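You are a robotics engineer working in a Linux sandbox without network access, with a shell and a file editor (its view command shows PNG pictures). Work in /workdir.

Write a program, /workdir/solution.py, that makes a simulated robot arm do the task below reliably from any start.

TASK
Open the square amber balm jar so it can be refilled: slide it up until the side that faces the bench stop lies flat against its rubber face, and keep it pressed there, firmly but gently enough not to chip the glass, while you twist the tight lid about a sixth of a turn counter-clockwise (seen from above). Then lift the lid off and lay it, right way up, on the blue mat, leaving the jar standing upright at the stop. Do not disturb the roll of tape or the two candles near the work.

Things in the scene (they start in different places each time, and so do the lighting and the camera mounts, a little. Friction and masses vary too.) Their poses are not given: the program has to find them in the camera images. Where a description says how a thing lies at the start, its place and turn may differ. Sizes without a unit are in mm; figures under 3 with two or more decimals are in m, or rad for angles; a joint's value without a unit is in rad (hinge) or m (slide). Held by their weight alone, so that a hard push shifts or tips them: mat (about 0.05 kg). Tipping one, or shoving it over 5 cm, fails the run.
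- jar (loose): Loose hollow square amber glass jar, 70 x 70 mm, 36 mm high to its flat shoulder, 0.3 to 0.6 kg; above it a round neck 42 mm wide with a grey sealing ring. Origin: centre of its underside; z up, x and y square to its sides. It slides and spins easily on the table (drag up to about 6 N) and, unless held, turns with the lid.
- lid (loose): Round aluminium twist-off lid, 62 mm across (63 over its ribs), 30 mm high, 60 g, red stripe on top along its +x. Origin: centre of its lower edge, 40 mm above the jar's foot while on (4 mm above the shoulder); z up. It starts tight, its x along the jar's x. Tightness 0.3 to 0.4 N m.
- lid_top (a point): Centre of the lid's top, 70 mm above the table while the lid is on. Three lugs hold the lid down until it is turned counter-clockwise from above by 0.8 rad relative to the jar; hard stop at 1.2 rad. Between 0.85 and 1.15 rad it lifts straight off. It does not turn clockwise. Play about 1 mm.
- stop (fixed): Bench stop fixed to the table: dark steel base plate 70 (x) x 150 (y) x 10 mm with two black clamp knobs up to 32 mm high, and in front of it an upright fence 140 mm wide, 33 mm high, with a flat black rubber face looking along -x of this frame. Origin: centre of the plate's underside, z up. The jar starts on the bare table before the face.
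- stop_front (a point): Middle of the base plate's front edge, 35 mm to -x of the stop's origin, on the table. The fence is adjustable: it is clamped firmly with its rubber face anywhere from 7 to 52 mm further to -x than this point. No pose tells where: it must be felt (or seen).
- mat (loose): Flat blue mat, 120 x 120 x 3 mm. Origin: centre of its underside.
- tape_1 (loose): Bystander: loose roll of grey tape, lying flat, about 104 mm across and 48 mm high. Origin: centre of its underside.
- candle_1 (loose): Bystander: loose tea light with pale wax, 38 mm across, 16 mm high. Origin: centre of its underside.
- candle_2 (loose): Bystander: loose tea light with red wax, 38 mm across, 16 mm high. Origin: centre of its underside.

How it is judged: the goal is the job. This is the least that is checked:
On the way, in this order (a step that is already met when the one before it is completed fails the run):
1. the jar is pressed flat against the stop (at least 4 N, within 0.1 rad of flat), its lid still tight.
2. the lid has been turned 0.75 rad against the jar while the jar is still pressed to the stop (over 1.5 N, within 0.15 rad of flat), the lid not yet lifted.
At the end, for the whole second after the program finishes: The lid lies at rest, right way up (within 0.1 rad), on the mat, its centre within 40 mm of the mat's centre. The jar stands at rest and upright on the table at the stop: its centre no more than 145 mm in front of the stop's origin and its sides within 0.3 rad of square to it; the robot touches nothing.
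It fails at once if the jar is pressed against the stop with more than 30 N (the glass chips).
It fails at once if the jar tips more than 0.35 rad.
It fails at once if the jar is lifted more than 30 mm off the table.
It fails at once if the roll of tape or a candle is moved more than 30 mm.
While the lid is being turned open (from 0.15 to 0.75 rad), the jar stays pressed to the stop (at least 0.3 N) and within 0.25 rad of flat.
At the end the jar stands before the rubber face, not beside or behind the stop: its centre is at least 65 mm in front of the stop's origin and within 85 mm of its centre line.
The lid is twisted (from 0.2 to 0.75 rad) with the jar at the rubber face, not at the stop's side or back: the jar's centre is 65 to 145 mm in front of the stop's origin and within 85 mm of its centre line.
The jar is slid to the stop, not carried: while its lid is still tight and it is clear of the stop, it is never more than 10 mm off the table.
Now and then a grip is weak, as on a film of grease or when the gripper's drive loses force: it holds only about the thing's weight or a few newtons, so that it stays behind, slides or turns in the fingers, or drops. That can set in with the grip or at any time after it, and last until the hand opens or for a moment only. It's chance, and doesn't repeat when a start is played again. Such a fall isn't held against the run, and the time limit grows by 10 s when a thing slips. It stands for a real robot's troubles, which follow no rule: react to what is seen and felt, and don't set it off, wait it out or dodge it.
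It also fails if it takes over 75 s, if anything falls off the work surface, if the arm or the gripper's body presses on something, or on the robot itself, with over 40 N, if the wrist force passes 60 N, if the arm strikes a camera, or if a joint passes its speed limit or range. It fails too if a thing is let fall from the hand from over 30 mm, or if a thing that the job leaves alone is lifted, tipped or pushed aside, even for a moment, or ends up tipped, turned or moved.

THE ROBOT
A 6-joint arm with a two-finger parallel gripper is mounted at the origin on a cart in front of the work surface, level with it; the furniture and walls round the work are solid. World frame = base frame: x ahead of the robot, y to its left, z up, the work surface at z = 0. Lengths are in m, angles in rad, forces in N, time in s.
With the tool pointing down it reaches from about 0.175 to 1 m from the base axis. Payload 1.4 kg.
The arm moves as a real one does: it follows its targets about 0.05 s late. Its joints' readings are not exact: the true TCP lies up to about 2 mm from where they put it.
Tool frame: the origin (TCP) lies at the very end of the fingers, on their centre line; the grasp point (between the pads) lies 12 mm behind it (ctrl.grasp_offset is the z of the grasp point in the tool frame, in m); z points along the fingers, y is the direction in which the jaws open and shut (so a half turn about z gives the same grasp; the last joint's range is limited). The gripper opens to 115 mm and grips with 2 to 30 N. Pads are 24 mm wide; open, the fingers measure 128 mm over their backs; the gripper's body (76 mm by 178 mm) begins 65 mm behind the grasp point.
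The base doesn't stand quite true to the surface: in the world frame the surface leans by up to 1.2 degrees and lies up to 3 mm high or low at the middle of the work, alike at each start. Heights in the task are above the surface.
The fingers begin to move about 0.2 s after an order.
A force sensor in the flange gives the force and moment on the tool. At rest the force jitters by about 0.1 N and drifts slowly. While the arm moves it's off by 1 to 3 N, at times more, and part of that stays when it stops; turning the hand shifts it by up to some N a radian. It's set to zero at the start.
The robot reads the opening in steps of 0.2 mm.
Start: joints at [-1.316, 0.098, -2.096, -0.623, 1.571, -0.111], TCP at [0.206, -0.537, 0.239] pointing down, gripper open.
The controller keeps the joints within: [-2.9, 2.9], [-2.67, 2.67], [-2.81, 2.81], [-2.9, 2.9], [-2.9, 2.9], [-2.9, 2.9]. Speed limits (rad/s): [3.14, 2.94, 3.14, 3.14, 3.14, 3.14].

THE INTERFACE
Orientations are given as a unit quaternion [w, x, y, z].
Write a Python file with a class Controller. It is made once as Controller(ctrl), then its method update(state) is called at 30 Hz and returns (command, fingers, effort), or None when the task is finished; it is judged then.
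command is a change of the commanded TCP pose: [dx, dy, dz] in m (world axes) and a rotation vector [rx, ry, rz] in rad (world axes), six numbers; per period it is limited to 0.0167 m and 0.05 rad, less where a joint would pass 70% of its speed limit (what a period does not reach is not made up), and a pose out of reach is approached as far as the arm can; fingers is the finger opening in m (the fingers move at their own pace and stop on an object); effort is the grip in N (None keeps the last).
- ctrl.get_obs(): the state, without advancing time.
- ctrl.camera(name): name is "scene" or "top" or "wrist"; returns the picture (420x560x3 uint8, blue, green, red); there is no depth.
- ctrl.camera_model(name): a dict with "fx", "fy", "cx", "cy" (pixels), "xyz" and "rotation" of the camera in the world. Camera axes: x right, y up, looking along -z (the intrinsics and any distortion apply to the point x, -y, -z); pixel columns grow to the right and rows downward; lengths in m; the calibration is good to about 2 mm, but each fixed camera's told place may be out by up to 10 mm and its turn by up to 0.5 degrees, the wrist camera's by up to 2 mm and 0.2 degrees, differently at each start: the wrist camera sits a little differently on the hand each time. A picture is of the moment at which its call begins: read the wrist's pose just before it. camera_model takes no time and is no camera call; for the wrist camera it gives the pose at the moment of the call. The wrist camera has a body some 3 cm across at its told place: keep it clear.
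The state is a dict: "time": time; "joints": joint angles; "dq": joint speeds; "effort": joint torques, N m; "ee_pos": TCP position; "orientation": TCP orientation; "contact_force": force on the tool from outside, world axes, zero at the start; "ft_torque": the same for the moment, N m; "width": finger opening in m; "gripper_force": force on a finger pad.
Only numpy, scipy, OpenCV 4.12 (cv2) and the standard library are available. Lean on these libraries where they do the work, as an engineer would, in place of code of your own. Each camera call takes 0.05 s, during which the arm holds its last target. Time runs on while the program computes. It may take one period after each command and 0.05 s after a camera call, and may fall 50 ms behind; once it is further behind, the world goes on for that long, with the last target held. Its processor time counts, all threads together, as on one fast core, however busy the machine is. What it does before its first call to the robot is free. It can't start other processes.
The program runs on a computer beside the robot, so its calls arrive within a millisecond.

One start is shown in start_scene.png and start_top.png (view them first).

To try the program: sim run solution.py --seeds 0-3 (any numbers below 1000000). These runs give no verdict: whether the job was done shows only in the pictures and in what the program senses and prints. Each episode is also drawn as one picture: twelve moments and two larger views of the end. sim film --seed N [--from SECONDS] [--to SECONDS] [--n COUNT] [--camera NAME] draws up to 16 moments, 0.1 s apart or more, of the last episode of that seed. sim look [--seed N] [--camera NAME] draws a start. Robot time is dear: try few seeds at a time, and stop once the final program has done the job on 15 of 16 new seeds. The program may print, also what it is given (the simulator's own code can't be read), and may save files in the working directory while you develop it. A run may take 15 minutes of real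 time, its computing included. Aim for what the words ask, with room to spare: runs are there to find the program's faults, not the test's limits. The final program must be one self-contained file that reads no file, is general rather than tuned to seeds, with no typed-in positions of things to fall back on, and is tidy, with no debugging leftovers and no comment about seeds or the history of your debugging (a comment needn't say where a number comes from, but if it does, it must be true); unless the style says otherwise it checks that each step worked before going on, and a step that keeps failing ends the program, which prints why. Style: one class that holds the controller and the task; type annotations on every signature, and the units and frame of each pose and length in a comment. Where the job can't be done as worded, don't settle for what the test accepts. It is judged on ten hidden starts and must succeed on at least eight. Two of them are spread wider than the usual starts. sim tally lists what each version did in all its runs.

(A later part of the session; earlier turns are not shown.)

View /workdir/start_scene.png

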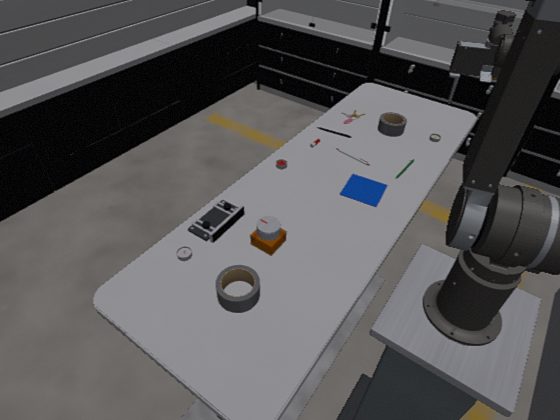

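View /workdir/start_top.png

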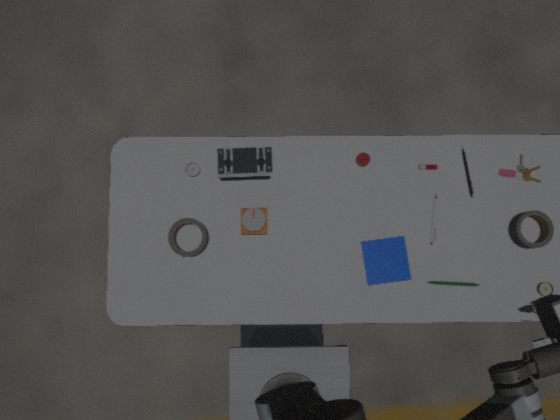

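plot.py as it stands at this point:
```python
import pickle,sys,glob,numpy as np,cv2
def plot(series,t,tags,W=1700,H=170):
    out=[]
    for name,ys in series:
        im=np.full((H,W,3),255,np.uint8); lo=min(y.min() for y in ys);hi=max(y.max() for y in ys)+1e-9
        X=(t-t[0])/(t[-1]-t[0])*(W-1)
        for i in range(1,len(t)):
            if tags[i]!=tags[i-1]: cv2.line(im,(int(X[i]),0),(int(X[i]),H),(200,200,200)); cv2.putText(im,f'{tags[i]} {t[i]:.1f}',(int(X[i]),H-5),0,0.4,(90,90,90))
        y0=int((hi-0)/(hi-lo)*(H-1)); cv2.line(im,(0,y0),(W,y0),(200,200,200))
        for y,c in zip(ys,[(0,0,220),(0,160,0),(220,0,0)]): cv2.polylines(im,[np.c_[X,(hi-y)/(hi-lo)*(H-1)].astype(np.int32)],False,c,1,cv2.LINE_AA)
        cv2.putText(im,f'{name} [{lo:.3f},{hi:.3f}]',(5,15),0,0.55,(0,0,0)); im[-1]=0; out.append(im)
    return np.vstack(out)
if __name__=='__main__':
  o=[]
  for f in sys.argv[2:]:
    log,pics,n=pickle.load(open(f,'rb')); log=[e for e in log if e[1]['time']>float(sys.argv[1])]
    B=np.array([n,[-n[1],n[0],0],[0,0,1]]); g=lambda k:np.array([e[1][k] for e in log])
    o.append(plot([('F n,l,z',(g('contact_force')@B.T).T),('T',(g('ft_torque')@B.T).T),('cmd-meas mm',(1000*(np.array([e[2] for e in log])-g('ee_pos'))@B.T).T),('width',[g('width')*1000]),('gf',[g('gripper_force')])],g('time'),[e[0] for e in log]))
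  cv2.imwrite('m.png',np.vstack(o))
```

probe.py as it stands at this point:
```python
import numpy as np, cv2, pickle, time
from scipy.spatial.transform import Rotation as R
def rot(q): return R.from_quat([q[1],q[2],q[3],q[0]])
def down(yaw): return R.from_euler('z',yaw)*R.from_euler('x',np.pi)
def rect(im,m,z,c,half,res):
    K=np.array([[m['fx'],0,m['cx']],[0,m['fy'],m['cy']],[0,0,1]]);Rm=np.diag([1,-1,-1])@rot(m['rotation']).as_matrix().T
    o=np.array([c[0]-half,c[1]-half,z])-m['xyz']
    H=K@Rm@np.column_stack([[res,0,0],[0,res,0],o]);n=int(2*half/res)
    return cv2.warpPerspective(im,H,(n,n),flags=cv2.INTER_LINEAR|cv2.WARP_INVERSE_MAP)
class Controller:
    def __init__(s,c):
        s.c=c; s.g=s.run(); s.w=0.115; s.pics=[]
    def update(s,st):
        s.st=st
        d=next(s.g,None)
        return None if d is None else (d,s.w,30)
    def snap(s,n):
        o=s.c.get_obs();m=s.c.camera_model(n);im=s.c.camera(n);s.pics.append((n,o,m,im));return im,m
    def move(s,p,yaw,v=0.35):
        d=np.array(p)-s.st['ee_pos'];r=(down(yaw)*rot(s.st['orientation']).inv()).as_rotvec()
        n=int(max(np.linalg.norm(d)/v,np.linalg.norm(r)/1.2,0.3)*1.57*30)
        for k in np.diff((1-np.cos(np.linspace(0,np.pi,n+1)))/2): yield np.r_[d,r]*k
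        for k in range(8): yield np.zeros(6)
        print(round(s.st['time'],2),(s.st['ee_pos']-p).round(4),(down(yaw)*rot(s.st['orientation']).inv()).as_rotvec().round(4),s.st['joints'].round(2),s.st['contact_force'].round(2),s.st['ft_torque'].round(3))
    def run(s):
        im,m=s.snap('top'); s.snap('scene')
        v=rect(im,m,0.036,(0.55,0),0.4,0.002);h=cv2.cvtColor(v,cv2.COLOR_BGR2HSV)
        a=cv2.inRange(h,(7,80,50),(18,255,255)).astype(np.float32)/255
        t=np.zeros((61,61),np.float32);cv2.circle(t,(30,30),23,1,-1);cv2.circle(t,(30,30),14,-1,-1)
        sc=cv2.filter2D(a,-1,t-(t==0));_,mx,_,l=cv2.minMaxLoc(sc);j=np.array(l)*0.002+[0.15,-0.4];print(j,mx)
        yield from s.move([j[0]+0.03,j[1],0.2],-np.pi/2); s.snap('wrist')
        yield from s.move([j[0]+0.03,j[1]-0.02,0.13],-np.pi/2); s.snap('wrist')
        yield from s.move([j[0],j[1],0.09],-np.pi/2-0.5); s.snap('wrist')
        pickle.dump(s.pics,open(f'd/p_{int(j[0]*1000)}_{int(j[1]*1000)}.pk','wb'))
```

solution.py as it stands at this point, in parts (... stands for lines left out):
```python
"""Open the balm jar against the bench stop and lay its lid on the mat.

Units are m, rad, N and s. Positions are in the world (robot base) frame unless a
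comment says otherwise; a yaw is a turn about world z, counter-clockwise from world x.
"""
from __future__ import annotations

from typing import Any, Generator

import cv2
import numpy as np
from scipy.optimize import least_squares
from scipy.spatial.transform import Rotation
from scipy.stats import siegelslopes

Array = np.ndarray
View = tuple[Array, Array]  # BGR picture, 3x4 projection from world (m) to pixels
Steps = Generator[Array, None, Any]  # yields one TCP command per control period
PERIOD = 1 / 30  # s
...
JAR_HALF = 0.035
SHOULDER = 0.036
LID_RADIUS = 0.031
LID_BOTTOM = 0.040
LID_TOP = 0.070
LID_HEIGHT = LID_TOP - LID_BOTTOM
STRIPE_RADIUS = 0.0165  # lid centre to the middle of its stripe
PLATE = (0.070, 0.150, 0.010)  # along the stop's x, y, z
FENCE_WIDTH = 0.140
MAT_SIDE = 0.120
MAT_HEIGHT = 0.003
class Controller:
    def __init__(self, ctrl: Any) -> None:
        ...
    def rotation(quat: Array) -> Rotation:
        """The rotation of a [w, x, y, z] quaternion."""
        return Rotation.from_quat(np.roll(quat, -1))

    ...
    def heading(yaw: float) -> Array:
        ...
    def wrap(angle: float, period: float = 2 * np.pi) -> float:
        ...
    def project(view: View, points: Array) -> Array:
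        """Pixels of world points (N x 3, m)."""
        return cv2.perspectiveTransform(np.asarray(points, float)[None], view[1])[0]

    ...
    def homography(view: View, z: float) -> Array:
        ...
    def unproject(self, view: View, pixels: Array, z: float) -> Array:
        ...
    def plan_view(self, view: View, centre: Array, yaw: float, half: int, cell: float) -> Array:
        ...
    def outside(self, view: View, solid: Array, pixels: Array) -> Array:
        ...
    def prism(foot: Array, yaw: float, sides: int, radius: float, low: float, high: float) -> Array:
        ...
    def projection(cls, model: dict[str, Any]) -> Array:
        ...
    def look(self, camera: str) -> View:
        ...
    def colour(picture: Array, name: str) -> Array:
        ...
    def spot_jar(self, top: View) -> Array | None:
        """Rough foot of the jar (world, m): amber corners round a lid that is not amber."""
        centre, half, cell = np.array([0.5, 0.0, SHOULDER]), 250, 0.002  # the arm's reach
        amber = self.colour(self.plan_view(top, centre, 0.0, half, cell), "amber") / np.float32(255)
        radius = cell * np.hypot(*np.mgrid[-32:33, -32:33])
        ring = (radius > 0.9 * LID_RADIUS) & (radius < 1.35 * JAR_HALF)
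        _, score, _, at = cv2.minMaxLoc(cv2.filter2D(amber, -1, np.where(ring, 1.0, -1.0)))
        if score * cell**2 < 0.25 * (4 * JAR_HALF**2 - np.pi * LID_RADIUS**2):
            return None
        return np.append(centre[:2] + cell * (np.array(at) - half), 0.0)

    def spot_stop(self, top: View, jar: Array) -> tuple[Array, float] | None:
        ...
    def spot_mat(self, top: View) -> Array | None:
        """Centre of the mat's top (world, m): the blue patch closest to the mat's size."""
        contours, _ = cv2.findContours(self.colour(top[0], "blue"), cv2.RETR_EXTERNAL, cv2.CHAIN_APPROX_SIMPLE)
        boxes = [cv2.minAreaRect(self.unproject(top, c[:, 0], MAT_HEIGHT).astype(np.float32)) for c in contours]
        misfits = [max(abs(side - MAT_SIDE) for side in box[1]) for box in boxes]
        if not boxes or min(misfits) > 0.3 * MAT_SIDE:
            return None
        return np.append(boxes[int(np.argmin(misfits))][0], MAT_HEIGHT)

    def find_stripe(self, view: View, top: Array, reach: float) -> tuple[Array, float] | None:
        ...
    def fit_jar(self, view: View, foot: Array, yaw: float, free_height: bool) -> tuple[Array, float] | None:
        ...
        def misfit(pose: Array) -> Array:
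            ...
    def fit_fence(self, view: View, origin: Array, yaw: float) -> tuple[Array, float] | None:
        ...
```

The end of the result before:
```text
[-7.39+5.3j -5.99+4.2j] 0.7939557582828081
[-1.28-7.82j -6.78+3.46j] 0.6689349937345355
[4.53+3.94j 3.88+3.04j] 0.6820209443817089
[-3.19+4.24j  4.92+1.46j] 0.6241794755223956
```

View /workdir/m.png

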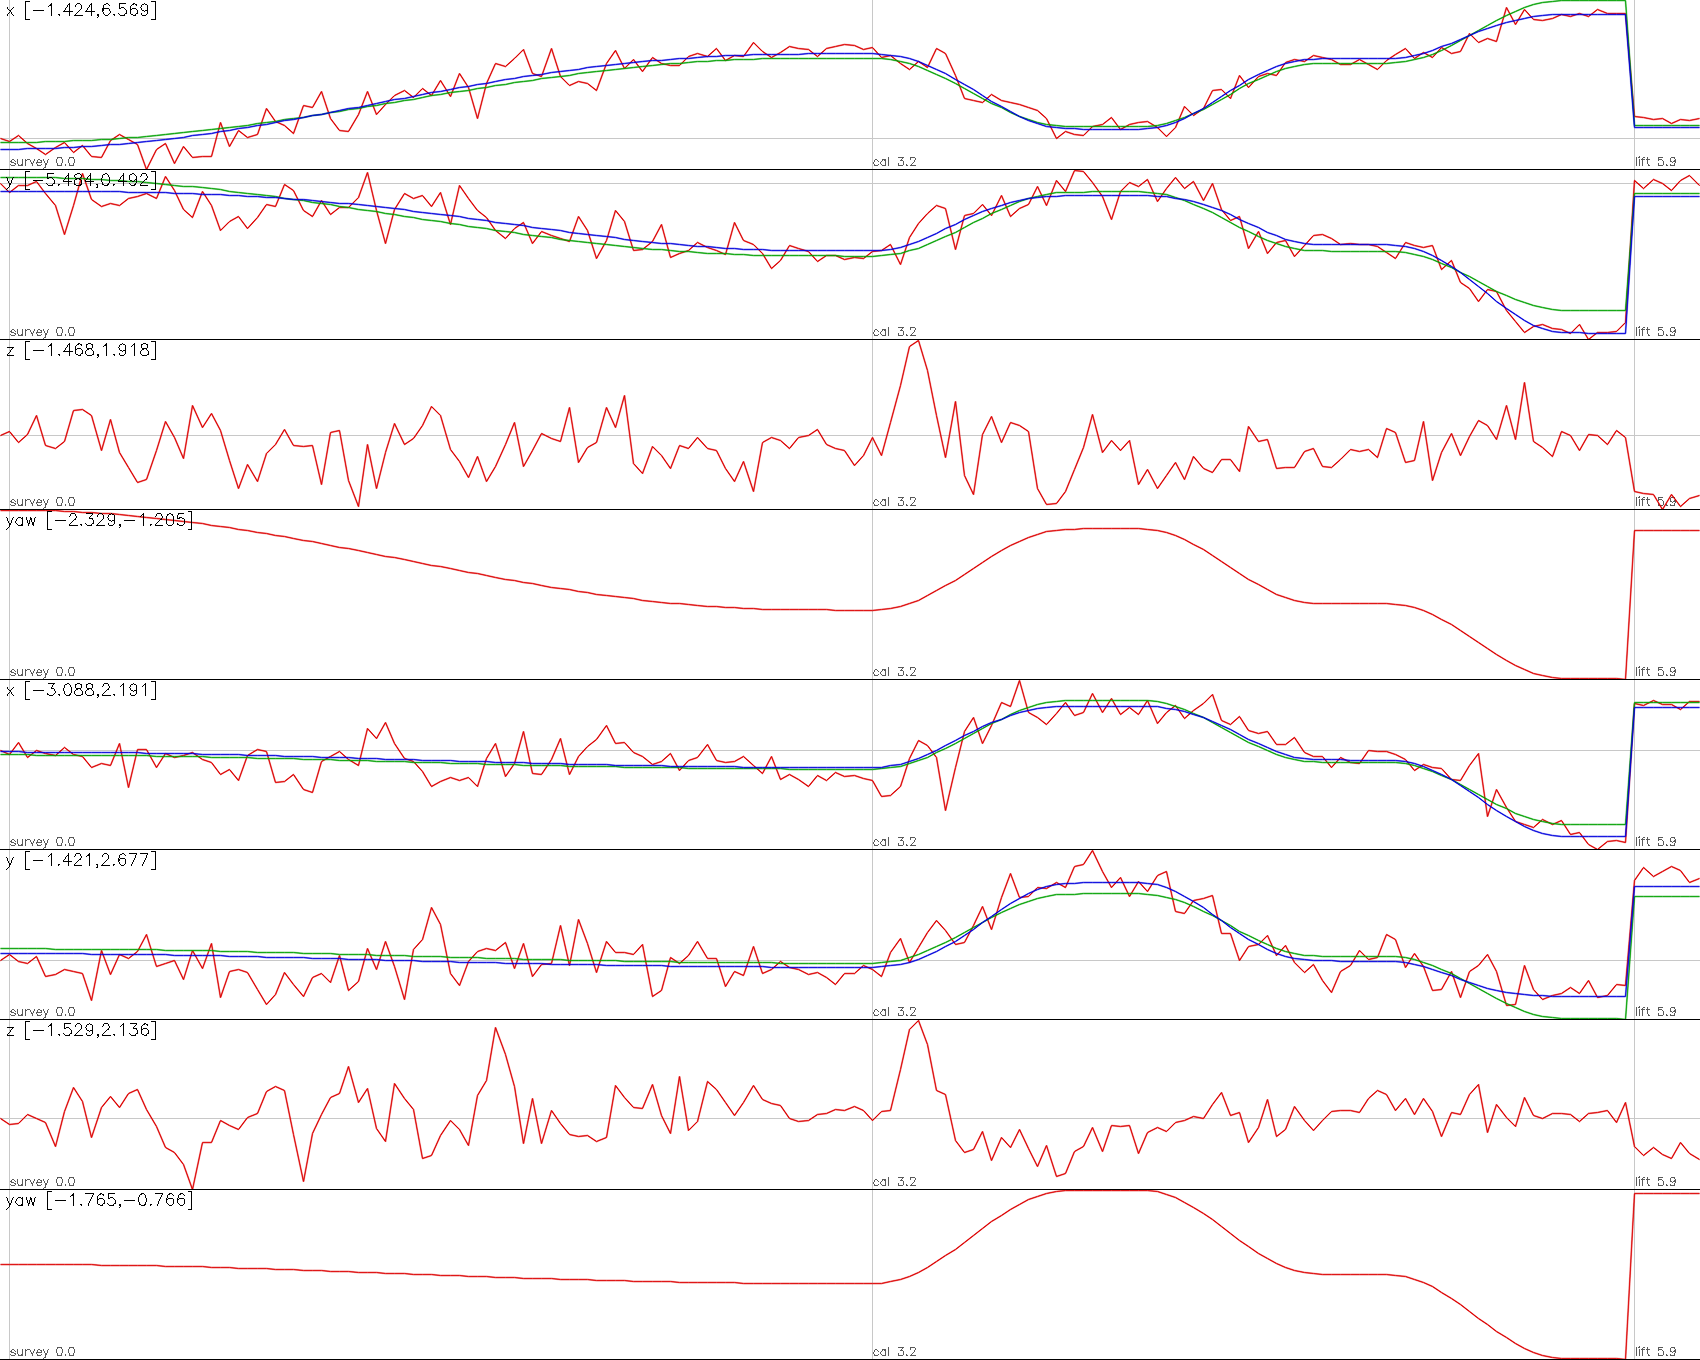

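```bash
cd /workdir; cat > solution.py <<'E'
"""Open the balm jar against the bench stop and lay its lid on the mat.

The hand grips the lid from above, slides the jar to the rubber face, and twists while a
force loop keeps the jar pressed there. The wrist camera watches the lid's stripe and the
jar's outline, so the turn is measured on the things themselves and a slip is noticed.

Units are m, rad, N and s. Positions are in the world (robot base) frame unless a comment
says otherwise. A yaw is a turn about world z, counter-clockwise from world x. The tool
always points down; its yaw is that of its x axis, which is square to the jaws' travel.
"""
from __future__ import annotations

from typing import Any, Generator

import cv2
import numpy as np
from scipy.optimize import least_squares
from scipy.spatial.transform import Rotation
from scipy.stats import siegelslopes

Array = np.ndarray
View = tuple[Array, Array]  # picture, 3x4 projection from world (m) to pixels
Pose = tuple[Array, float]  # position (world, m), yaw (rad)
Steps = Generator[Array, None, Any]  # yields one TCP command per control period

PERIOD = 1 / 30  # s
UP = np.array([0.0, 0.0, 1.0])
ATTEMPTS = 5  # tries of a step before giving up

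# Sizes of the things, m. Heights are above the table.
JAR_HALF = 0.035
SHOULDER = 0.036
LID_RADIUS = 0.031
LID_HEIGHT = 0.030
LID_TOP = 0.070
STRIPE_OFFSET = 0.017  # from the lid's centre to the middle of its stripe
PLATE_DEPTH, PLATE_WIDTH, PLATE_HEIGHT = 0.070, 0.150, 0.010
FENCE_WIDTH = 0.140
MAT_SIDE, MAT_HEIGHT = 0.120, 0.003

# Heights of the TCP above the table, m.
SURVEY_HEIGHT = 0.23
HOVER_HEIGHT = 0.105

# Gripping.
GRIP_FORCE = 30.0  # N
GRIP_DEPTH = 0.025  # m, fingertips below the lid's top
OPEN_WIDTH = 0.095  # m
SHUT_WIDTH = 0.050  # m, narrower than the lid so that the fingers squeeze it
FINGER_DELAY = 0.2  # s
SLIP_SHIFT = 0.0035  # m, and
SLIP_TURN = 0.10  # rad: movement of the lid in the hand that counts as a slip
WATCH_PERIODS = 6  # control periods between looks at the held lid
WRIST_LIMIT = 2.65  # rad, furthest the last joint is planned to go

# Pressing and twisting. The lid's 0.4 N m over the jar's half width needs 11.4 N.
PRESS_FORCE = 16.0  # N, against the rubber face while twisting
HOLD_FORCE = 8.0  # N, against the rubber face while the grip is renewed
DOWN_SHARE = 0.4  # downward force per pressing force, against tipping over the fence
YIELD = np.array([2e-5, 2e-5, 1.3e-5])  # m per period and N of force error, world axes
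YIELD_STEP = 0.00025  # m per period, at most
OPEN_TURN = 1.02  # rad, lid against jar
TURN_TOLERANCE = 0.04  # rad
TWIST_SPEED = 0.45  # rad/s
FLAT = 0.06  # rad, jar against rubber face
STAND_OFF = 0.006  # m, gap to the rubber face at which sliding gives way to feeling
LIFT = 0.040  # m, takes the lid clear of the jar's neck


class Controller:
    """The task as a generator of TCP commands, with its perception and motion helpers."""

    def __init__(self, ctrl: Any) -> None:
        self.ctrl = ctrl
        self.state: dict[str, Any] = ctrl.get_obs()
        self.position: Array = self.state["ee_pos"].copy()  # commanded TCP (world, m)
        self.yaw: float = self.tool_yaw()  # commanded tool yaw, rad
        self.fingers: float = self.state["width"]  # commanded opening, m

        self.free_readings: list[tuple[float, Array]] | None = []  # tool yaw, force (world, N)
        self.force_offset = np.zeros(3)  # N, world axes
        self.tool_offset = np.zeros(3)  # N, the part that turns with the tool, at yaw zero

        self.jar = np.zeros(3)  # centre of the jar's foot (world, m)
        self.jar_yaw = 0.0  # rad, towards the side that faces the stop
        self.turn = 0.0  # rad, lid against jar
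        self.face = np.zeros(3)  # middle of the rubber face's foot (world, m)
        self.stop_yaw = 0.0  # rad, from the jar into the rubber face
        self.mat = np.zeros(3)  # centre of the mat's top (world, m)

        self.grip_width = 0.0  # m, opening with the lid gripped
        self.grip_camera = np.zeros((3, 4))  # wrist projection when the lid was gripped
        self.grip_stripe: Pose = (np.zeros(3), 0.0)  # the stripe at that moment
        self.steps = self.run()

    def update(self, state: dict[str, Any]) -> tuple[Array, float, float] | None:
        self.state = state
        if self.free_readings is not None:
            self.free_readings.append((self.tool_yaw(), state["contact_force"]))
        try:
            return next(self.steps), self.fingers, GRIP_FORCE
        except StopIteration:
            return None

    # ---------------------------------------------------------------------- task

    def run(self) -> Steps:
        try:
            yield from self.survey()
            yield from self.open_jar()
            yield from self.put_lid_on_mat()
            self.report("done: the jar is open at the stop and its lid lies on the mat")
        except RuntimeError as error:
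            self.report(f"giving up: {error}")

    def report(self, message: str) -> None:
        print(f"{self.state['time']:5.1f} s  {message}")

    def survey(self) -> Steps:
        """Find the things, roughly from above and then closely, and calibrate the force."""
        for _ in range(ATTEMPTS):
            top = self.look("top")
            jar, mat = self.spot_jar(top), self.spot_mat(top)
            stop = None if jar is None else self.spot_stop(top, jar)
            if stop is not None and mat is not None:
                break
            yield from self.wait(0.1)
        else:
            raise RuntimeError("the top camera does not show the jar, the stop and the mat")

        origin, yaw = stop
        for attempt in range(ATTEMPTS):
            # The camera must be on the jar's side of the fence to see the face's foot.
            viewpoint = origin - 0.145 * self.heading(yaw) + (SURVEY_HEIGHT + 0.02 * attempt) * UP
            yield from self.aim_camera(viewpoint, yaw - np.pi / 2)
            fence = self.fit_fence(self.look("wrist"), origin, yaw)
            if fence is not None:
                break
        else:
            raise RuntimeError("the wrist camera does not show the rubber face")
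        self.face, self.stop_yaw = fence

        self.jar, self.jar_yaw = jar, self.stop_yaw
        yield from self.find_jar(self.stop_yaw - np.pi / 2 + OPEN_TURN / 2)
        self.mat = mat + (self.jar - jar)  # the top camera's error is much the same at both
        yield from self.move(self.jar + HOVER_HEIGHT * UP, self.reachable(self.yaw - OPEN_TURN))
        self.calibrate_force()

    def open_jar(self) -> Steps:
        """Bring the jar to the stop, twist the lid open and lift it off."""
        for _ in range(ATTEMPTS):
            if ((yield from self.grip_lid_on_jar()) and (yield from self.slide_jar())
                    and (yield from self.twist_lid()) and (yield from self.lift_lid())):
                return
            yield from self.let_go(self.jar[2])
        raise RuntimeError("the lid could not be taken off the jar")

    def find_jar(self, yaw: float) -> Steps:
        """Hover over the jar at a tool yaw (rad) and measure its pose and its lid's turn."""
        for attempt in range(ATTEMPTS):
            yield from self.move(self.jar + (HOVER_HEIGHT + 0.02 * attempt) * UP, yaw)
            if self.measure_jar(self.look("wrist"), free_height=True):
                return
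        raise RuntimeError("the wrist camera does not show the jar with its lid")

    def grip_lid_on_jar(self) -> Steps:
        """Grip the lid so that the jaws point at the stop halfway through the twist."""
        self.fingers = OPEN_WIDTH
        yaw = self.jar_yaw - np.pi / 2 - OPEN_TURN / 2 + self.turn
        squaring = min(self.stop_yaw - self.jar_yaw, 0.0)
        yield from self.find_jar(self.reachable(yaw + squaring) - squaring)
        return (yield from self.grip_lid(self.jar + LID_TOP * UP))

    def grip_lid(self, top: Array) -> Steps:
        """Come down on the lid whose top centre is `top` (world, m); True if it is gripped."""
        goal = top - GRIP_DEPTH * UP
        yield from self.move(top + 0.012 * UP, self.yaw)
        for _ in range(2):  # the second pass takes up what joint friction left of the first
            for position, yaw in self.path(self.position + goal - self.state["ee_pos"], self.yaw, 0.06):
                if self.force()[2] > 8.0:
                    return self.failed("the fingers met something on the way down")
                yield from self.step(position, yaw)
            yield from self.wait(0.2)
        self.fingers = SHUT_WIDTH
        for _ in range(round(1.5 / PERIOD)):
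            if self.state["gripper_force"] > 0.8 * GRIP_FORCE:
                break
            yield from self.wait(PERIOD)
        yield from self.wait(0.15)
        return self.note_grip() or self.failed("the fingers have no firm hold of the lid")

    def slide_jar(self) -> Steps:
        """Slide the jar until it stands square, just before the middle of the rubber face."""
        for _ in range(ATTEMPTS):
            if not self.watch_jar():
                return False
            skew = self.stop_yaw - self.jar_yaw
            if self.jar_at_stop(STAND_OFF + 0.004, FLAT / 2):
                return True
            goal = self.face - (JAR_HALF + STAND_OFF) * self.heading(self.stop_yaw)
            shift = (goal - self.jar) * [1, 1, 0]
            for count, (position, yaw) in enumerate(self.path(self.position + shift, self.yaw + skew, 0.05, 0.4), 1):
                if not self.grip_firm() or (count % WATCH_PERIODS == 0 and not self.watch_jar()):
                    return False
                if np.linalg.norm(self.force()[:2]) > PRESS_FORCE:
                    return self.failed("the jar met something on its way to the stop")
                position[2] = self.position[2] + self.give(-1.5 * UP)[2]
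                yield from self.step(position, yaw)
            yield from self.wait(0.2)
        return self.failed("the jar does not come square to the stop")

    def twist_lid(self) -> Steps:
        """Press the jar to the stop and turn the lid open, renewing a grip that slips."""
        if abs(OPEN_TURN - self.turn) < 2 * TURN_TOLERANCE:
            return True
        for _ in range(ATTEMPTS):
            if (yield from self.press_jar()) and (yield from self.turn_lid()):
                self.report(f"the lid is turned {self.turn:.2f} rad")
                return True
            part_turned = 0.05 < self.turn < 0.9
            if not (part_turned and self.jar_at_stop(STAND_OFF, 2 * FLAT) and (yield from self.renew_grip())):
                break
        return False

    def pressing(self) -> Array:
        """The force (world, N) to put on the lid: into the stop, and down as that builds up."""
        normal = self.heading(self.stop_yaw)
        pressed = np.clip(-self.force() @ normal, 4.0, PRESS_FORCE)
        return PRESS_FORCE * normal - DOWN_SHARE * pressed * UP

    def press_jar(self) -> Steps:
        """Feel for the rubber face; True once the jar lies flat on it with the full force."""
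        normal = self.heading(self.stop_yaw)
        steady = 0
        for count in range(1, round(6.0 / PERIOD)):
            if not self.grip_firm() or (count % WATCH_PERIODS == 0 and not self.watch_jar()):
                return False
            steady = steady + 1 if abs(self.force() @ normal + PRESS_FORCE) < 2.5 else 0
            if steady * PERIOD > 0.3 and self.jar_at_stop(STAND_OFF, FLAT):
                return True
            yield from self.step(self.position + self.give(self.pressing()), self.yaw)
        return self.failed("the jar does not press flat on the stop")

    def turn_lid(self) -> Steps:
        """Turn the lid about its own axis, as long as the jar is pressed; True once it is open."""
        normal = self.heading(self.stop_yaw)
        speed = 0.0  # rad/s
        for _ in range(round(10.0 / (WATCH_PERIODS * PERIOD))):
            if not self.watch_jar():
                return False
            if not self.jar_at_stop(STAND_OFF, 2 * FLAT):
                return self.failed("the jar turns with the lid")
            if abs(OPEN_TURN - self.turn) < TURN_TOLERANCE and abs(speed) < 0.4 * TWIST_SPEED:
                return True
            goal = self.tool_yaw() + OPEN_TURN - self.turn
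            off_centre = (self.jar - self.state["ee_pos"]) @ self.heading(self.yaw)  # m, along tool x
            for _ in range(WATCH_PERIODS):
                if not self.grip_firm():
                    return False
                pressed = abs(self.force() @ normal + PRESS_FORCE) < 4.0
                wanted = np.clip(4.0 * (goal - self.yaw), -TWIST_SPEED, TWIST_SPEED) if pressed else 0.0
                speed += np.clip(wanted - speed, -0.1, 0.05)
                swing = -off_centre * speed * PERIOD * self.heading(self.yaw + np.pi / 2)
                yield from self.step(self.position + swing + self.give(self.pressing()), self.yaw + speed * PERIOD)
        return self.failed("the lid does not turn")

    def renew_grip(self) -> Steps:
        """Open the hand a little and shut it again while the rear finger keeps the jar pressed."""
        if abs((self.jar - self.state["ee_pos"]) @ self.heading(self.yaw)) > 0.009:
            return self.failed("the lid has slid to the edge of the pads")
        self.report("renewing the grip with the jar kept pressed")
        jaws = self.heading(self.yaw + np.pi / 2)  # from the rear finger to the front one
        widen = np.linspace(0.0, 0.010, 45)  # m
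        widenings = np.concatenate([np.zeros(12), widen, np.full(9, widen[-1]), widen[::-1], np.zeros(9)])
        followed = np.concatenate([np.zeros(round(FINGER_DELAY / PERIOD) - 2), widenings])
        start, eased = self.position, 0.0  # eased: m along the jaws, from the force loop
        for widening, follow in zip(widenings, followed):
            self.fingers = self.grip_width + widening
            eased = min(eased + self.give(HOLD_FORCE * jaws) @ jaws, 0.002)
            yield from self.step(start + (follow / 2 + eased) * jaws, self.yaw)
        self.fingers = SHUT_WIDTH
        yield from self.wait(FINGER_DELAY + 0.15)
        return self.note_grip() or self.failed("the fingers have no firm hold of the lid")

    def unload(self, duration: float) -> Steps:
        """Give way for `duration` s until the held lid bears on nothing."""
        for _ in range(round(duration / PERIOD)):
            yield from self.step(self.position + self.give(np.zeros(3)), self.yaw)

    def lift_lid(self) -> Steps:
        """Lift the lid off the neck; True if it came along and the jar stayed at the stop."""
        yield from self.unload(0.8)
        if not self.watch_jar():
            return False
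        start = self.position
        for height in (0.4 * LIFT, LIFT):
            for count, (position, yaw) in enumerate(self.path(start + height * UP, self.yaw, 0.03), 1):
                if not self.grip_firm() or (count % WATCH_PERIODS == 0 and not self.lid_in_hand(self.look("wrist"))):
                    return False
                position[:2] = self.position[:2] + self.give(np.zeros(3))[:2]
                yield from self.step(position, yaw)
            yield from self.wait(0.15)
            view = self.look("wrist")
            if not self.lid_in_hand(view):
                return False
            jar = self.fit_jar(view, self.jar, self.jar_yaw, free_height=True)
            if jar is None or jar[0][2] > self.jar[2] + 0.6 * height:
                yield from self.move(start, self.yaw, 0.03)
                return self.failed("the jar comes up with the lid")
        self.jar[:2], self.jar_yaw = jar[0][:2], jar[1]
        if not self.jar_at_stop(0.015, 3 * FLAT):
            raise RuntimeError("the jar left the stop as the lid came off")
        return True

    def put_lid_on_mat(self) -> Steps:
        """Lay the held lid on the mat, picking it up again if it ends anywhere else."""
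        holding = True
        for _ in range(ATTEMPTS):
            if holding:
                yield from self.lay_lid()
            yield from self.let_go(self.jar[2])
            top = yield from self.find_lid()
            lies_low = top[2] < self.mat[2] + LID_HEIGHT + 0.012
            if lies_low and np.linalg.norm((top - self.mat)[:2]) < 0.022:
                return
            self.report("the lid is not on the middle of the mat: picking it up again")
            holding = yield from self.pick_lid_up(top)
        raise RuntimeError("the lid could not be laid on the mat")

    def lay_lid(self) -> Steps:
        """Carry the lid over the mat and lower it until it is felt to touch; False if it is lost."""
        for position, yaw in self.path(np.append(self.mat[:2], self.position[2]), self.yaw, 0.2):
            if self.state["width"] < self.grip_width - 0.005:
                return self.failed("the lid fell from the hand")
            yield from self.step(position, yaw)
        yield from self.wait(0.2)
        if not self.grip_firm() or not self.lid_in_hand(self.look("wrist")):
            self.report("lowering the lid as it now sits in the hand")
        touch = self.mat + (LID_HEIGHT - GRIP_DEPTH) * UP  # TCP when the lid should touch
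        free = self.force()[2]
        while self.force()[2] < free + 3.5:
            height = self.state["ee_pos"][2] - touch[2]
            if height < -0.015 or self.state["width"] < self.grip_width - 0.005:
                return self.failed("the lid was not felt to touch the mat")
            speed = np.clip(2.5 * (height - 0.015), 0.008, 0.07)  # m/s
            yield from self.step(self.position - speed * PERIOD * UP, self.yaw)
        yield from self.unload(0.2)
        return True

    def let_go(self, table: float) -> Steps:
        """Open the hand and rise to hover over the table at world height `table` (m)."""
        self.fingers = OPEN_WIDTH
        yield from self.wait(FINGER_DELAY + 0.35)
        yield from self.move(np.append(self.position[:2], table + HOVER_HEIGHT), self.yaw, 0.15)

    def find_lid(self) -> Steps:
        """Find the loose lid; returns the centre of its top (world, m)."""
        level = self.mat[2] + LID_HEIGHT
        for spot in (self.position, self.mat, self.jar):
            spot = np.append(spot[:2], level)
            yield from self.aim_camera(np.append(spot[:2], self.jar[2] + SURVEY_HEIGHT), self.yaw)
            far_view = self.look("wrist")
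            far = self.find_stripe(far_view, spot, 0.3)
            if far is None:
                continue
            yield from self.move(np.append(far[0][:2], self.jar[2] + HOVER_HEIGHT), self.yaw)
            view = self.look("wrist")
            near = self.find_stripe(view, far[0], 0.04)
            if near is None:
                continue
            pixels = [self.project(v, s[0][None]).T for v, s in ((far_view, far), (view, near))]
            point = cv2.triangulatePoints(far_view[1], view[1], *pixels)[:, 0]
            ends = [point[:3] / point[3] + side * STRIPE_OFFSET * self.heading(near[1]) for side in (-1, 1)]
            return max(ends, key=lambda top: self.rim_contrast(view, top))
        raise RuntimeError("the lid is not to be seen right way up")

    def pick_lid_up(self, top: Array) -> Steps:
        """Grip the loose lid whose top centre is `top` (world, m) and raise it to carrying height."""
        nearest = min((self.jar, self.face), key=lambda thing: np.linalg.norm((thing - top)[:2]))
        away = np.arctan2(top[1] - nearest[1], top[0] - nearest[0])  # the fingers pass to either side
        bearing = np.arctan2(top[1], top[0])
        yield from self.move(self.position, bearing - np.pi / 2 + self.wrap(away - bearing + np.pi / 2, np.pi))
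        if not (yield from self.grip_lid(top + 0.003 * UP)):
            return False
        height = self.jar[2] + LID_TOP - GRIP_DEPTH + LIFT
        yield from self.move(np.append(self.position[:2], height), self.yaw, 0.05)
        return self.grip_firm() and self.lid_in_hand(self.look("wrist"))

    # -------------------------------------------------------------------- checks

    def failed(self, reason: str) -> bool:
        self.report(reason)
        return False

    def note_grip(self) -> bool:
        """Remember how the lid sits in the hand; False if the hand does not squeeze it."""
        self.grip_width = self.state["width"]
        view = self.look("wrist")
        stripe = self.find_stripe(view, self.state["ee_pos"] + GRIP_DEPTH * UP, 0.035)
        if stripe is None or abs(self.grip_width - 2 * LID_RADIUS) > 0.004:
            return False
        self.grip_camera, self.grip_stripe = view[1], stripe
        return self.grip_firm()

    def grip_firm(self) -> bool:
        """Whether the fingers still squeeze the lid as they did."""
        width, force = self.state["width"], self.state["gripper_force"]
        if abs(width - self.grip_width) < 0.0015 and force > 0.5 * GRIP_FORCE:
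            return True
        return self.failed(f"the grip gave way ({1000 * width:.1f} mm, {force:.0f} N)")

    def lid_in_hand(self, view: View) -> bool:
        """Whether a wrist picture shows the stripe where it was when the lid was gripped."""
        middle, line = self.grip_stripe
        stripe = self.find_stripe((view[0], self.grip_camera), middle, SLIP_SHIFT)
        if stripe is not None and abs(self.wrap(stripe[1] - line, np.pi)) < SLIP_TURN:
            return True
        return self.failed("the lid slipped in the fingers")

    def watch_jar(self) -> bool:
        """Measure the jar under the hand; False if it is lost or the lid has slipped."""
        view = self.look("wrist")
        seen = self.measure_jar(view, free_height=False) or self.measure_jar(view, free_height=True)
        return self.lid_in_hand(view) and (seen or self.failed("the jar is not seen under the hand"))

    def jar_at_stop(self, gap: float, skew: float) -> bool:
        """Whether the jar's whole side is within `gap` m and `skew` rad of the rubber face."""
        offset = self.face - self.jar
        return bool(abs(offset @ self.heading(self.stop_yaw) - JAR_HALF) < gap
                    and abs(offset @ self.heading(self.stop_yaw + np.pi / 2)) < FENCE_WIDTH / 2 - JAR_HALF
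                    and abs(self.jar_yaw - self.stop_yaw) < skew)

    # ---------------------------------------------------------- motion and force

    def tool_yaw(self) -> float:
        """Measured tool yaw, rad."""
        x, y, _ = self.rotation(self.state["orientation"]).apply([1.0, 0.0, 0.0])
        bearing = np.arctan2(self.state["ee_pos"][1], self.state["ee_pos"][0])
        return bearing + self.wrap(np.arctan2(y, x) - bearing)

    def reachable(self, yaw: float) -> float:
        """The tool yaw (rad) nearest to `yaw` that leaves the last joint room, here."""
        return max(yaw, self.yaw + self.state["joints"][5] - WRIST_LIMIT)

    def step(self, position: Array, yaw: float) -> Steps:
        """Command a TCP position (world, m) and tool yaw (rad) for one period."""
        command = np.concatenate([position - self.position, (yaw - self.yaw) * UP])
        self.position, self.yaw = position, yaw
        yield command

    def wait(self, duration: float) -> Steps:
        for _ in range(round(duration / PERIOD)):
            yield np.zeros(6)

    def path(self, position: Array, yaw: float, speed: float, turn_speed: float = 0.8) -> list[Pose]:
        """Smooth straight path to a TCP position (world, m) and yaw at mean speeds in m/s and rad/s."""
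        shift, turn = position - self.position, yaw - self.yaw
        duration = max(np.linalg.norm(shift) / speed, abs(turn) / turn_speed, 0.25)
        shares = (1 - np.cos(np.linspace(0, np.pi, round(duration / PERIOD) + 1)[1:])) / 2
        return [(self.position + share * shift, self.yaw + share * turn) for share in shares]

    def move(self, position: Array, yaw: float, speed: float = 0.22) -> Steps:
        """Move through free space to a TCP position (world, m) and yaw (rad), and settle."""
        for pose in self.path(position, yaw, speed):
            yield from self.step(*pose)
        yield from self.wait(0.25)

    def aim_camera(self, point: Array, yaw: float) -> Steps:
        """Bring the wrist camera over `point` (world, m) with the TCP at the point's height."""
        offset = (self.ctrl.camera_model("wrist")["xyz"] - self.state["ee_pos"]) * [1, 1, 0]
        offset = Rotation.from_euler("z", yaw - self.yaw).apply(offset)
        yield from self.move(point - offset + 0.03 * self.heading(yaw), yaw)

    def calibrate_force(self) -> None:
        """Fit the free-air readings with a fixed offset plus one that turns with the tool."""
        yaws, forces = map(np.array, zip(*self.free_readings))
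        basis = np.column_stack([np.ones_like(yaws), np.exp(1j * yaws)])
        fixed, turning = np.linalg.lstsq(basis, forces[:, 0] + 1j * forces[:, 1], rcond=None)[0]
        self.force_offset = np.array([fixed.real, fixed.imag, forces[:, 2].mean()])
        self.tool_offset = np.array([turning.real, turning.imag, 0.0])
        self.free_readings = None

    def force(self) -> Array:
        """Force on the tool from outside (world, N), without the sensor's offsets."""
        turning = Rotation.from_euler("z", self.tool_yaw()).apply(self.tool_offset)
        return self.state["contact_force"] - self.force_offset - turning

    def give(self, push: Array) -> Array:
        """One period's TCP shift (world, m) towards exerting the force `push` (world, N)."""
        shift = YIELD * (self.force() + push)
        if self.state["ee_pos"][2] < self.jar[2] + SHOULDER + 0.004:  # keep off the glass
            shift[2] = max(shift[2], 0.0)
        return shift * YIELD_STEP / max(np.linalg.norm(shift), YIELD_STEP)

    # ------------------------------------------------------------------ geometry

    @staticmethod
    def rotation(quaternion: Array) -> Rotation:
        """The rotation of a [w, x, y, z] quaternion."""
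        return Rotation.from_quat(np.roll(quaternion, -1))

    @staticmethod
    def heading(yaw: float) -> Array:
        """Horizontal unit vector (world) at a yaw (rad)."""
        return np.array([np.cos(yaw), np.sin(yaw), 0.0])

    @staticmethod
    def wrap(angle: float, period: float = 2 * np.pi) -> float:
        """The angle (rad) brought to within half a period of zero."""
        return (angle + period / 2) % period - period / 2

    @staticmethod
    def project(view: View, points: Array) -> Array:
        """Pixels of world points (N x 3, m)."""
        return cv2.perspectiveTransform(points[None], view[1])[0]

    @staticmethod
    def homography(view: View, z: float) -> Array:
        """Map to pixels from world (x, y), m, on the level plane at world height `z` (m)."""
        p = view[1]
        return np.column_stack([p[:, 0], p[:, 1], z * p[:, 2] + p[:, 3]])

    def unproject(self, view: View, pixels: Array, z: float) -> Array:
        """World (x, y), m, of pixels (N x 2) taken to lie at world height `z` (m)."""
        return cv2.perspectiveTransform(pixels[None].astype(float), np.linalg.inv(self.homography(view, z)))[0]

    def plan_view(self, view: View, centre: Array, yaw: float, half: int, cell: float) -> Array:
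        """The picture redrawn on the level plane round `centre` (world, m).

        It has 2 * half + 1 cells of `cell` m a side. Columns count along `yaw`, rows to its left.
        """
        axes = cell * np.column_stack([self.heading(yaw), self.heading(yaw + np.pi / 2)])[:2]
        to_plane = np.eye(3)
        to_plane[:2] = np.column_stack([axes, centre[:2] - axes @ [half, half]])
        return cv2.warpPerspective(view[0], self.homography(view, centre[2]) @ to_plane, (2 * half + 1,) * 2,
                                   flags=cv2.INTER_LINEAR | cv2.WARP_INVERSE_MAP, borderMode=cv2.BORDER_REPLICATE)

    def jar_outline(self, view: View, foot: Array, yaw: float, half: float = JAR_HALF) -> Array:
        """Outline (pixels) of a jar body `half` m in half width standing at `foot` (world, m)."""
        corners = np.array([foot + np.sqrt(2) * half * self.heading(yaw + np.pi * (k / 2 + 0.25)) for k in range(4)])
        pixels = self.project(view, np.vstack([corners, corners + SHOULDER * UP]))
        return pixels[cv2.convexHull(pixels.astype(np.float32), returnPoints=False)[:, 0]]

    @staticmethod
    def outside(outline: Array, pixels: Array) -> Array:
        """How far pixels lie outside (+) or inside (-) a convex outline, in pixels."""
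        edges = np.roll(outline, -1, axis=0) - outline
        normals = edges[:, ::-1] * [1, -1] / np.linalg.norm(edges, axis=1, keepdims=True)
        return np.max(pixels @ normals.T - np.sum(outline * normals, axis=1), axis=1)

    # ---------------------------------------------------------------- perception

    def look(self, camera: str) -> View:
        """Take a picture, together with the camera's projection at that moment."""
        model = self.ctrl.camera_model(camera)
        intrinsics = np.array([[model["fx"], 0, model["cx"]], [0, model["fy"], model["cy"]], [0, 0, 1]])
        to_camera = np.diag([1, -1, -1]) @ self.rotation(model["rotation"]).as_matrix().T
        return self.ctrl.camera(camera), intrinsics @ np.column_stack([to_camera, -to_camera @ model["xyz"]])

    @staticmethod
    def colour(picture: Array, name: str) -> Array:
        """Mask (0 or 255) of a picture's "amber", "blue" or "red" pixels."""
        hsv = cv2.cvtColor(picture, cv2.COLOR_BGR2HSV)
        if name == "amber":
            return cv2.inRange(hsv, (6, 65, 20), (19, 255, 255))
        if name == "blue":
            return cv2.inRange(hsv, (98, 100, 35), (122, 255, 255))
        return cv2.inRange(hsv, (0, 75, 40), (5, 255, 255)) | cv2.inRange(hsv, (172, 75, 40), (180, 255, 255))

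    def spot_jar(self, top: View) -> Array | None:
        """Rough foot of the jar (world, m): amber corners round a lid that is not amber."""
        centre, half, cell = np.array([0.5, 0.0, SHOULDER]), 250, 0.002  # a square metre before the robot
        amber = self.colour(self.plan_view(top, centre, 0.0, half, cell), "amber") / np.float32(255)
        radius = cell * np.hypot(*np.mgrid[-32:33, -32:33])
        ring = (radius > 0.9 * LID_RADIUS) & (radius < 1.35 * JAR_HALF)
        _, score, _, at = cv2.minMaxLoc(cv2.filter2D(amber, -1, np.where(ring, 1.0, -1.0)))
        if score * cell**2 < 0.25 * (4 * JAR_HALF**2 - np.pi * LID_RADIUS**2):
            return None
        return np.append(centre[:2] + cell * (np.array(at) - half), 0.0)

    def spot_stop(self, top: View, jar: Array) -> Pose | None:
        """Rough origin and yaw of the stop: a dark plate beyond the jar (world, m), facing it."""
        half, cell = 140, 0.003
        y, x = cell * np.mgrid[-30:31, -17:18]
        template = np.float32((abs(x) > PLATE_DEPTH / 2) | (abs(y) > PLATE_WIDTH / 2))
        across, along = cell * np.mgrid[30 - half:half - 29, 17 - half:half - 16]  # of each template position
        ahead = (along > 2 * JAR_HALF) & (abs(across) < along)
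        grey = (cv2.cvtColor(top[0], cv2.COLOR_BGR2GRAY).astype(np.float32), top[1])
        best_score, best = 0.4, None
        for yaw in np.arctan2(jar[1], jar[0]) + np.arange(-1.5, 1.5, 0.05):
            plan = self.plan_view(grey, jar + PLATE_HEIGHT * UP, yaw, half, cell)
            scores = cv2.matchTemplate(plan, template, cv2.TM_CCOEFF_NORMED) * ahead
            at = np.unravel_index(np.argmax(scores), scores.shape)
            if scores[at] > best_score:
                origin = jar + along[at] * self.heading(yaw) + across[at] * self.heading(yaw + np.pi / 2)
                best_score, best = scores[at], (origin, yaw)
        return best

    def spot_mat(self, top: View) -> Array | None:
        """Centre of the mat's top (world, m): the blue patch closest to the mat's size."""
        contours, _ = cv2.findContours(self.colour(top[0], "blue"), cv2.RETR_EXTERNAL, cv2.CHAIN_APPROX_SIMPLE)
        boxes = [cv2.minAreaRect(np.float32(self.unproject(top, c[:, 0], MAT_HEIGHT))) for c in contours]
        misfits = [max(abs(side - MAT_SIDE) for side in box[1]) for box in boxes]
        if not boxes or min(misfits) > 0.3 * MAT_SIDE:
            return None
        return np.append(boxes[int(np.argmin(misfits))][0], MAT_HEIGHT)

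    def fit_fence(self, view: View, origin: Array, yaw: float) -> Pose | None:
        """Middle of the rubber face's foot and the stop's yaw, from its rough origin (world, m) and yaw."""
        half, cell = 240, 0.0005
        plan = self.plan_view(view, origin, yaw, half, cell)[:, :half]
        brightness = plan.max(axis=2)
        glass = cv2.dilate(self.colour(plan, "amber"), np.ones((9, 9), np.uint8)) > 0
        dark = (brightness < 0.45 * np.median(brightness[:, :20])) & ~glass
        rows = np.flatnonzero(dark.any(axis=1))
        if len(rows) * cell < 0.8 * FENCE_WIDTH:
            return None
        along, across = cell * (dark[rows].argmax(axis=1) - 0.5 - half), cell * (rows - half)
        on_edge = np.abs(along - np.polyval(siegelslopes(along, across), across)) < 0.001
        if not 0.8 * FENCE_WIDTH < on_edge.sum() * cell < 1.2 * FENCE_WIDTH:
            return None
        slope, _ = np.polyfit(across[on_edge], along[on_edge], 1)
        middle = along[on_edge].mean() * self.heading(yaw) + across[on_edge].mean() * self.heading(yaw + np.pi / 2)
        return origin + middle, yaw - np.arctan(slope)

    def find_stripe(self, view: View, near: Array, reach: float) -> Pose | None:
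        """Middle and line (yaw modulo pi) of the lid's stripe, level with and within `reach` m of `near` (world, m)."""
        count, labels, stats, _ = cv2.connectedComponentsWithStats(self.colour(view[0], "red"))
        best = None
        for label in np.flatnonzero(stats[1:count, cv2.CC_STAT_AREA] > 30) + 1:
            points = self.unproject(view, cv2.findNonZero(np.uint8(labels == label))[:, 0], near[2])
            spreads, axes = np.linalg.eigh(np.cov(points.T))
            width, length = np.sqrt(12 * np.abs(spreads))
            middle = np.append(points.mean(axis=0), near[2])
            distance = np.linalg.norm(middle - near)
            if distance < reach and 0.015 < length < 0.030 and 0.1 < width / length < 0.3:
                reach, best = distance, (middle, np.arctan2(axes[1, 1], axes[0, 1]))
        return best

    def rim_contrast(self, view: View, top: Array) -> float:
        """How clearly the picture shows an edge all round a lid with its top centre at `top` (world, m)."""
        half, cell = 80, 0.0005
        plan = cv2.GaussianBlur(np.float32(self.plan_view(view, top, 0.0, half, cell)), (0, 0), 1.5)
        polar = cv2.warpPolar(plan, (half, 120), (half, half), half, cv2.INTER_LINEAR)
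        rim = round(LID_RADIUS / cell)
        return float(np.minimum(np.ptp(polar[:, rim - 5:rim + 6], axis=1).max(axis=1), 12.0).mean())

    def fit_jar(self, view: View, foot: Array, yaw: float, free_height: bool) -> Pose | None:
        """Foot and yaw of the jar, fitted to its amber outline from a guess (world, m and rad)."""
        nearby = np.zeros(view[0].shape[:2], np.uint8)
        cv2.fillConvexPoly(nearby, np.int32(self.jar_outline(view, foot, yaw, 1.7 * JAR_HALF)), 255)
        contours, _ = cv2.findContours(self.colour(view[0], "amber") & nearby, cv2.RETR_EXTERNAL, cv2.CHAIN_APPROX_NONE)
        contours = [c[:, 0] for c in contours if cv2.contourArea(c) > 15]
        if not contours:
            return None
        pixels = np.vstack(contours)
        # Borders with the lid and the fingers are hollows in the amber patch: leave them out.
        pixels = pixels[self.outside(cv2.convexHull(pixels)[:, 0], pixels) > -2.0][::2]

        def pose_of(change: Array) -> Pose:
            """`change` is in mm: the jar's sides' travel by turning, then x, y and possibly z."""
            return foot + np.append(change[1:], 0.0)[:3] / 1000, yaw + change[0] / (1000 * JAR_HALF)

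        def misfit(change: Array) -> Array:
            return self.outside(self.jar_outline(view, *pose_of(change)), pixels)

        change = np.zeros(4 if free_height else 3)
        for scale in (6.0, 1.0):  # pixels
            fit = least_squares(misfit, change, loss="cauchy", f_scale=scale, max_nfev=15, ftol=1e-3)
            change = fit.x
        inliers = np.abs(fit.fun) < 2.0
        return pose_of(change) if inliers.sum() > 50 and inliers.mean() > 0.7 else None

    def measure_jar(self, view: View, free_height: bool) -> bool:
        """Update the jar's pose and the lid's turn from a wrist picture; False if they are not seen."""
        stripe = self.find_stripe(view, self.jar + LID_TOP * UP, 0.06)
        if stripe is None:
            return False
        # The stripe lies along one of the jar's sides while the lid is tight.
        for guess in (stripe[1] - self.turn, self.jar_yaw):
            jar = self.fit_jar(view, self.jar, guess, free_height)
            if jar is not None:
                self.jar = jar[0]
                self.jar_yaw = self.stop_yaw + self.wrap(jar[1] - self.stop_yaw, np.pi / 2)
                self.turn = 0.6 + self.wrap(stripe[1] - jar[1] - 0.6, np.pi / 2)  # 0.6: middle of its travel
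                return True
        return False
E
cat > dev_tail.py <<'E'

import pickle, os
np.set_printoptions(precision=4,suppress=True,linewidth=200)
Base=Controller
class Controller(Base):
    def __init__(s,c):
        s.log=[];s.pics=[];s.meas=[];Base.__init__(s,c);s.id=None
    def tag(s):
        g=s.steps;names=[]
        while g is not None and getattr(g,'gi_frame',None): names.append(g.gi_code.co_name); g=g.gi_yieldfrom
        names=[n for n in names if n not in('step','wait','move','aim_camera')]
        return names[-1] if names else ''
    def look(s,n):
        v=Base.look(s,n); s.pics.append((s.state['time'],v))
        if s.id is None: j=s.spot_jar(v); s.id=f'{int(j[0]*1000)}_{int(j[1]*1000)}'; print('id',s.id)
        return v
    def measure_jar(s,v,free_height):
        r=Base.measure_jar(s,v,free_height)
        s.meas.append((s.state['time'],r,s.jar.copy(),s.jar_yaw-s.stop_yaw,s.turn,(s.face-s.jar)@s.heading(s.stop_yaw)-JAR_HALF))
        if not r: print('measure failed',s.state['time'],free_height)
        return r
    def find_lid(s):
        top=yield from Base.find_lid(s)
        m=s.spot_mat(s.pics[-2][1])
        print('lid-mat',top-s.mat,'lid-wristmat',None if m is None else (top-m)[:2])
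        return top
    def hook(s,r): return r
    def update(s,st):
        r=Base.update(s,st)
        s.log.append((s.tag(),st,s.position.copy(),s.yaw,s.tool_yaw(),s.force(),s.fingers))
        if r is None:
            n=s.heading(s.stop_yaw); F=np.array([-e[5]@n for e in s.log]); tw=np.array([e[0] in('turn_lid','renew_grip') for e in s.log])
            M=[m for m in s.meas if 0.1<m[4]<0.85]
            if tw.any() and M: print(f'press max {F.max():.1f} twist min {F[tw].min():.1f} skew max {max(abs(m[3]) for m in M):.3f} end gap {1000*((s.face-s.jar)@n-JAR_HALF):.1f} skew {s.jar_yaw-s.stop_yaw:.3f} z {s.jar[2]:.4f} q6max {max(e[1]["joints"][5] for e in s.log):.2f}')
            pickle.dump((s.log,s.pics,n,s.meas),open(f'd/r_{s.id}.pk','wb'))
            return None
        return s.hook(r)
E
cat > plot2.py <<'E'
import sys,pickle,numpy as np,cv2
from plot import plot
o=[]
for f in sys.argv[3:]:
    log,pics,n,meas=pickle.load(open(f'd/r_{f}.pk','rb')); log=[e for e in log if float(sys.argv[1])<e[1]['time']<float(sys.argv[2])]
    B=np.array([n,[-n[1],n[0],0],[0,0,1]]); g=lambda k:np.array([e[1][k] for e in log]); t=g('time')
    mi=lambda k:np.interp(t,[m[0] for m in meas],[m[k] for m in meas])
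    ee=(g('ee_pos')@B.T); ee=(ee-ee[len(ee)//2]).T*1000
    o.append(plot([('F n,l,z',(np.array([e[5] for e in log])@B.T).T),('Tz',[g('ft_torque')[:,2]]),('ee mm',np.clip(ee,-15,15)),('width,cmd,gf',[g('width')*1000,np.array([e[6] for e in log])*1000,g('gripper_force')]),('turn,5*skew,yaw',[mi(4),5*mi(3),np.array([e[4]-np.arctan2(n[1],n[0])+2.08 for e in log])])],t,[e[0] for e in log]))
cv2.imwrite('m.png',np.vstack(o))
E
cat solution.py dev_tail.py > dev.py; sim run dev.py --seeds 0-2
```

```text
seed 0: ran (33.82 s, 0.1 s of it while the program computed)
  peaks (forces smoothed over 0.04 s; joint_speed as a share of its limit): {'wrist_N': 19.01, 'joint_speed': 0.42}
  printed:
    id 440_22
      8.9 s  the lid slipped in the fingers
     21.1 s  the lid is turned 1.00 rad
    lid-mat [-0.0078 -0.0038  0.0307] lid-wristmat [-0.0023 -0.0042]
     32.5 s  done: the jar is open at the stop and its lid lies on the mat
    press max 17.6 twist min 14.2 skew max 0.004 end gap 0.7 skew -0.001 z -0.0014 q6max 2.27
seed 1: ran (30.57 s, 0.15 s of it while the program computed)
  peaks (forces smoothed over 0.04 s; joint_speed as a share of its limit): {'wrist_N': 19.81, 'joint_speed': 0.44}
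  printed:
    id 472_24
     17.7 s  the lid is turned 1.00 rad
    lid-mat [-0.0103 -0.0116  0.0317] lid-wristmat [0.002  0.0006]
     29.2 s  done: the jar is open at the stop and its lid lies on the mat
    press max 18.2 twist min 14.2 skew max 0.004 end gap 0.6 skew -0.002 z -0.0031 q6max 1.73
seed 2: ran (30.76 s, 0.09 s of it while the program computed)
  peaks (forces smoothed over 0.04 s; joint_speed as a share of its limit): {'wrist_N': 19.26, 'joint_speed': 0.47}
  printed:
    id 440_-2
     17.4 s  the lid is turned 1.00 rad
    lid-mat [-0.0163 -0.0055  0.0292] lid-wristmat [-0.001 -0.003]
     29.4 s  done: the jar is open at the stop and its lid lies on the mat
    press max 18.5 twist min 13.9 skew max 0.002 end gap -0.3 skew -0.003 z -0.0022 q6max 2.34
seed 0 drawn, picture: /workdir/pics/film_10_0.png
seed 1 drawn, picture: /workdir/pics/film_10_1.png
seed 2 drawn, picture: /workdir/pics/film_10_2.png
3 run
```

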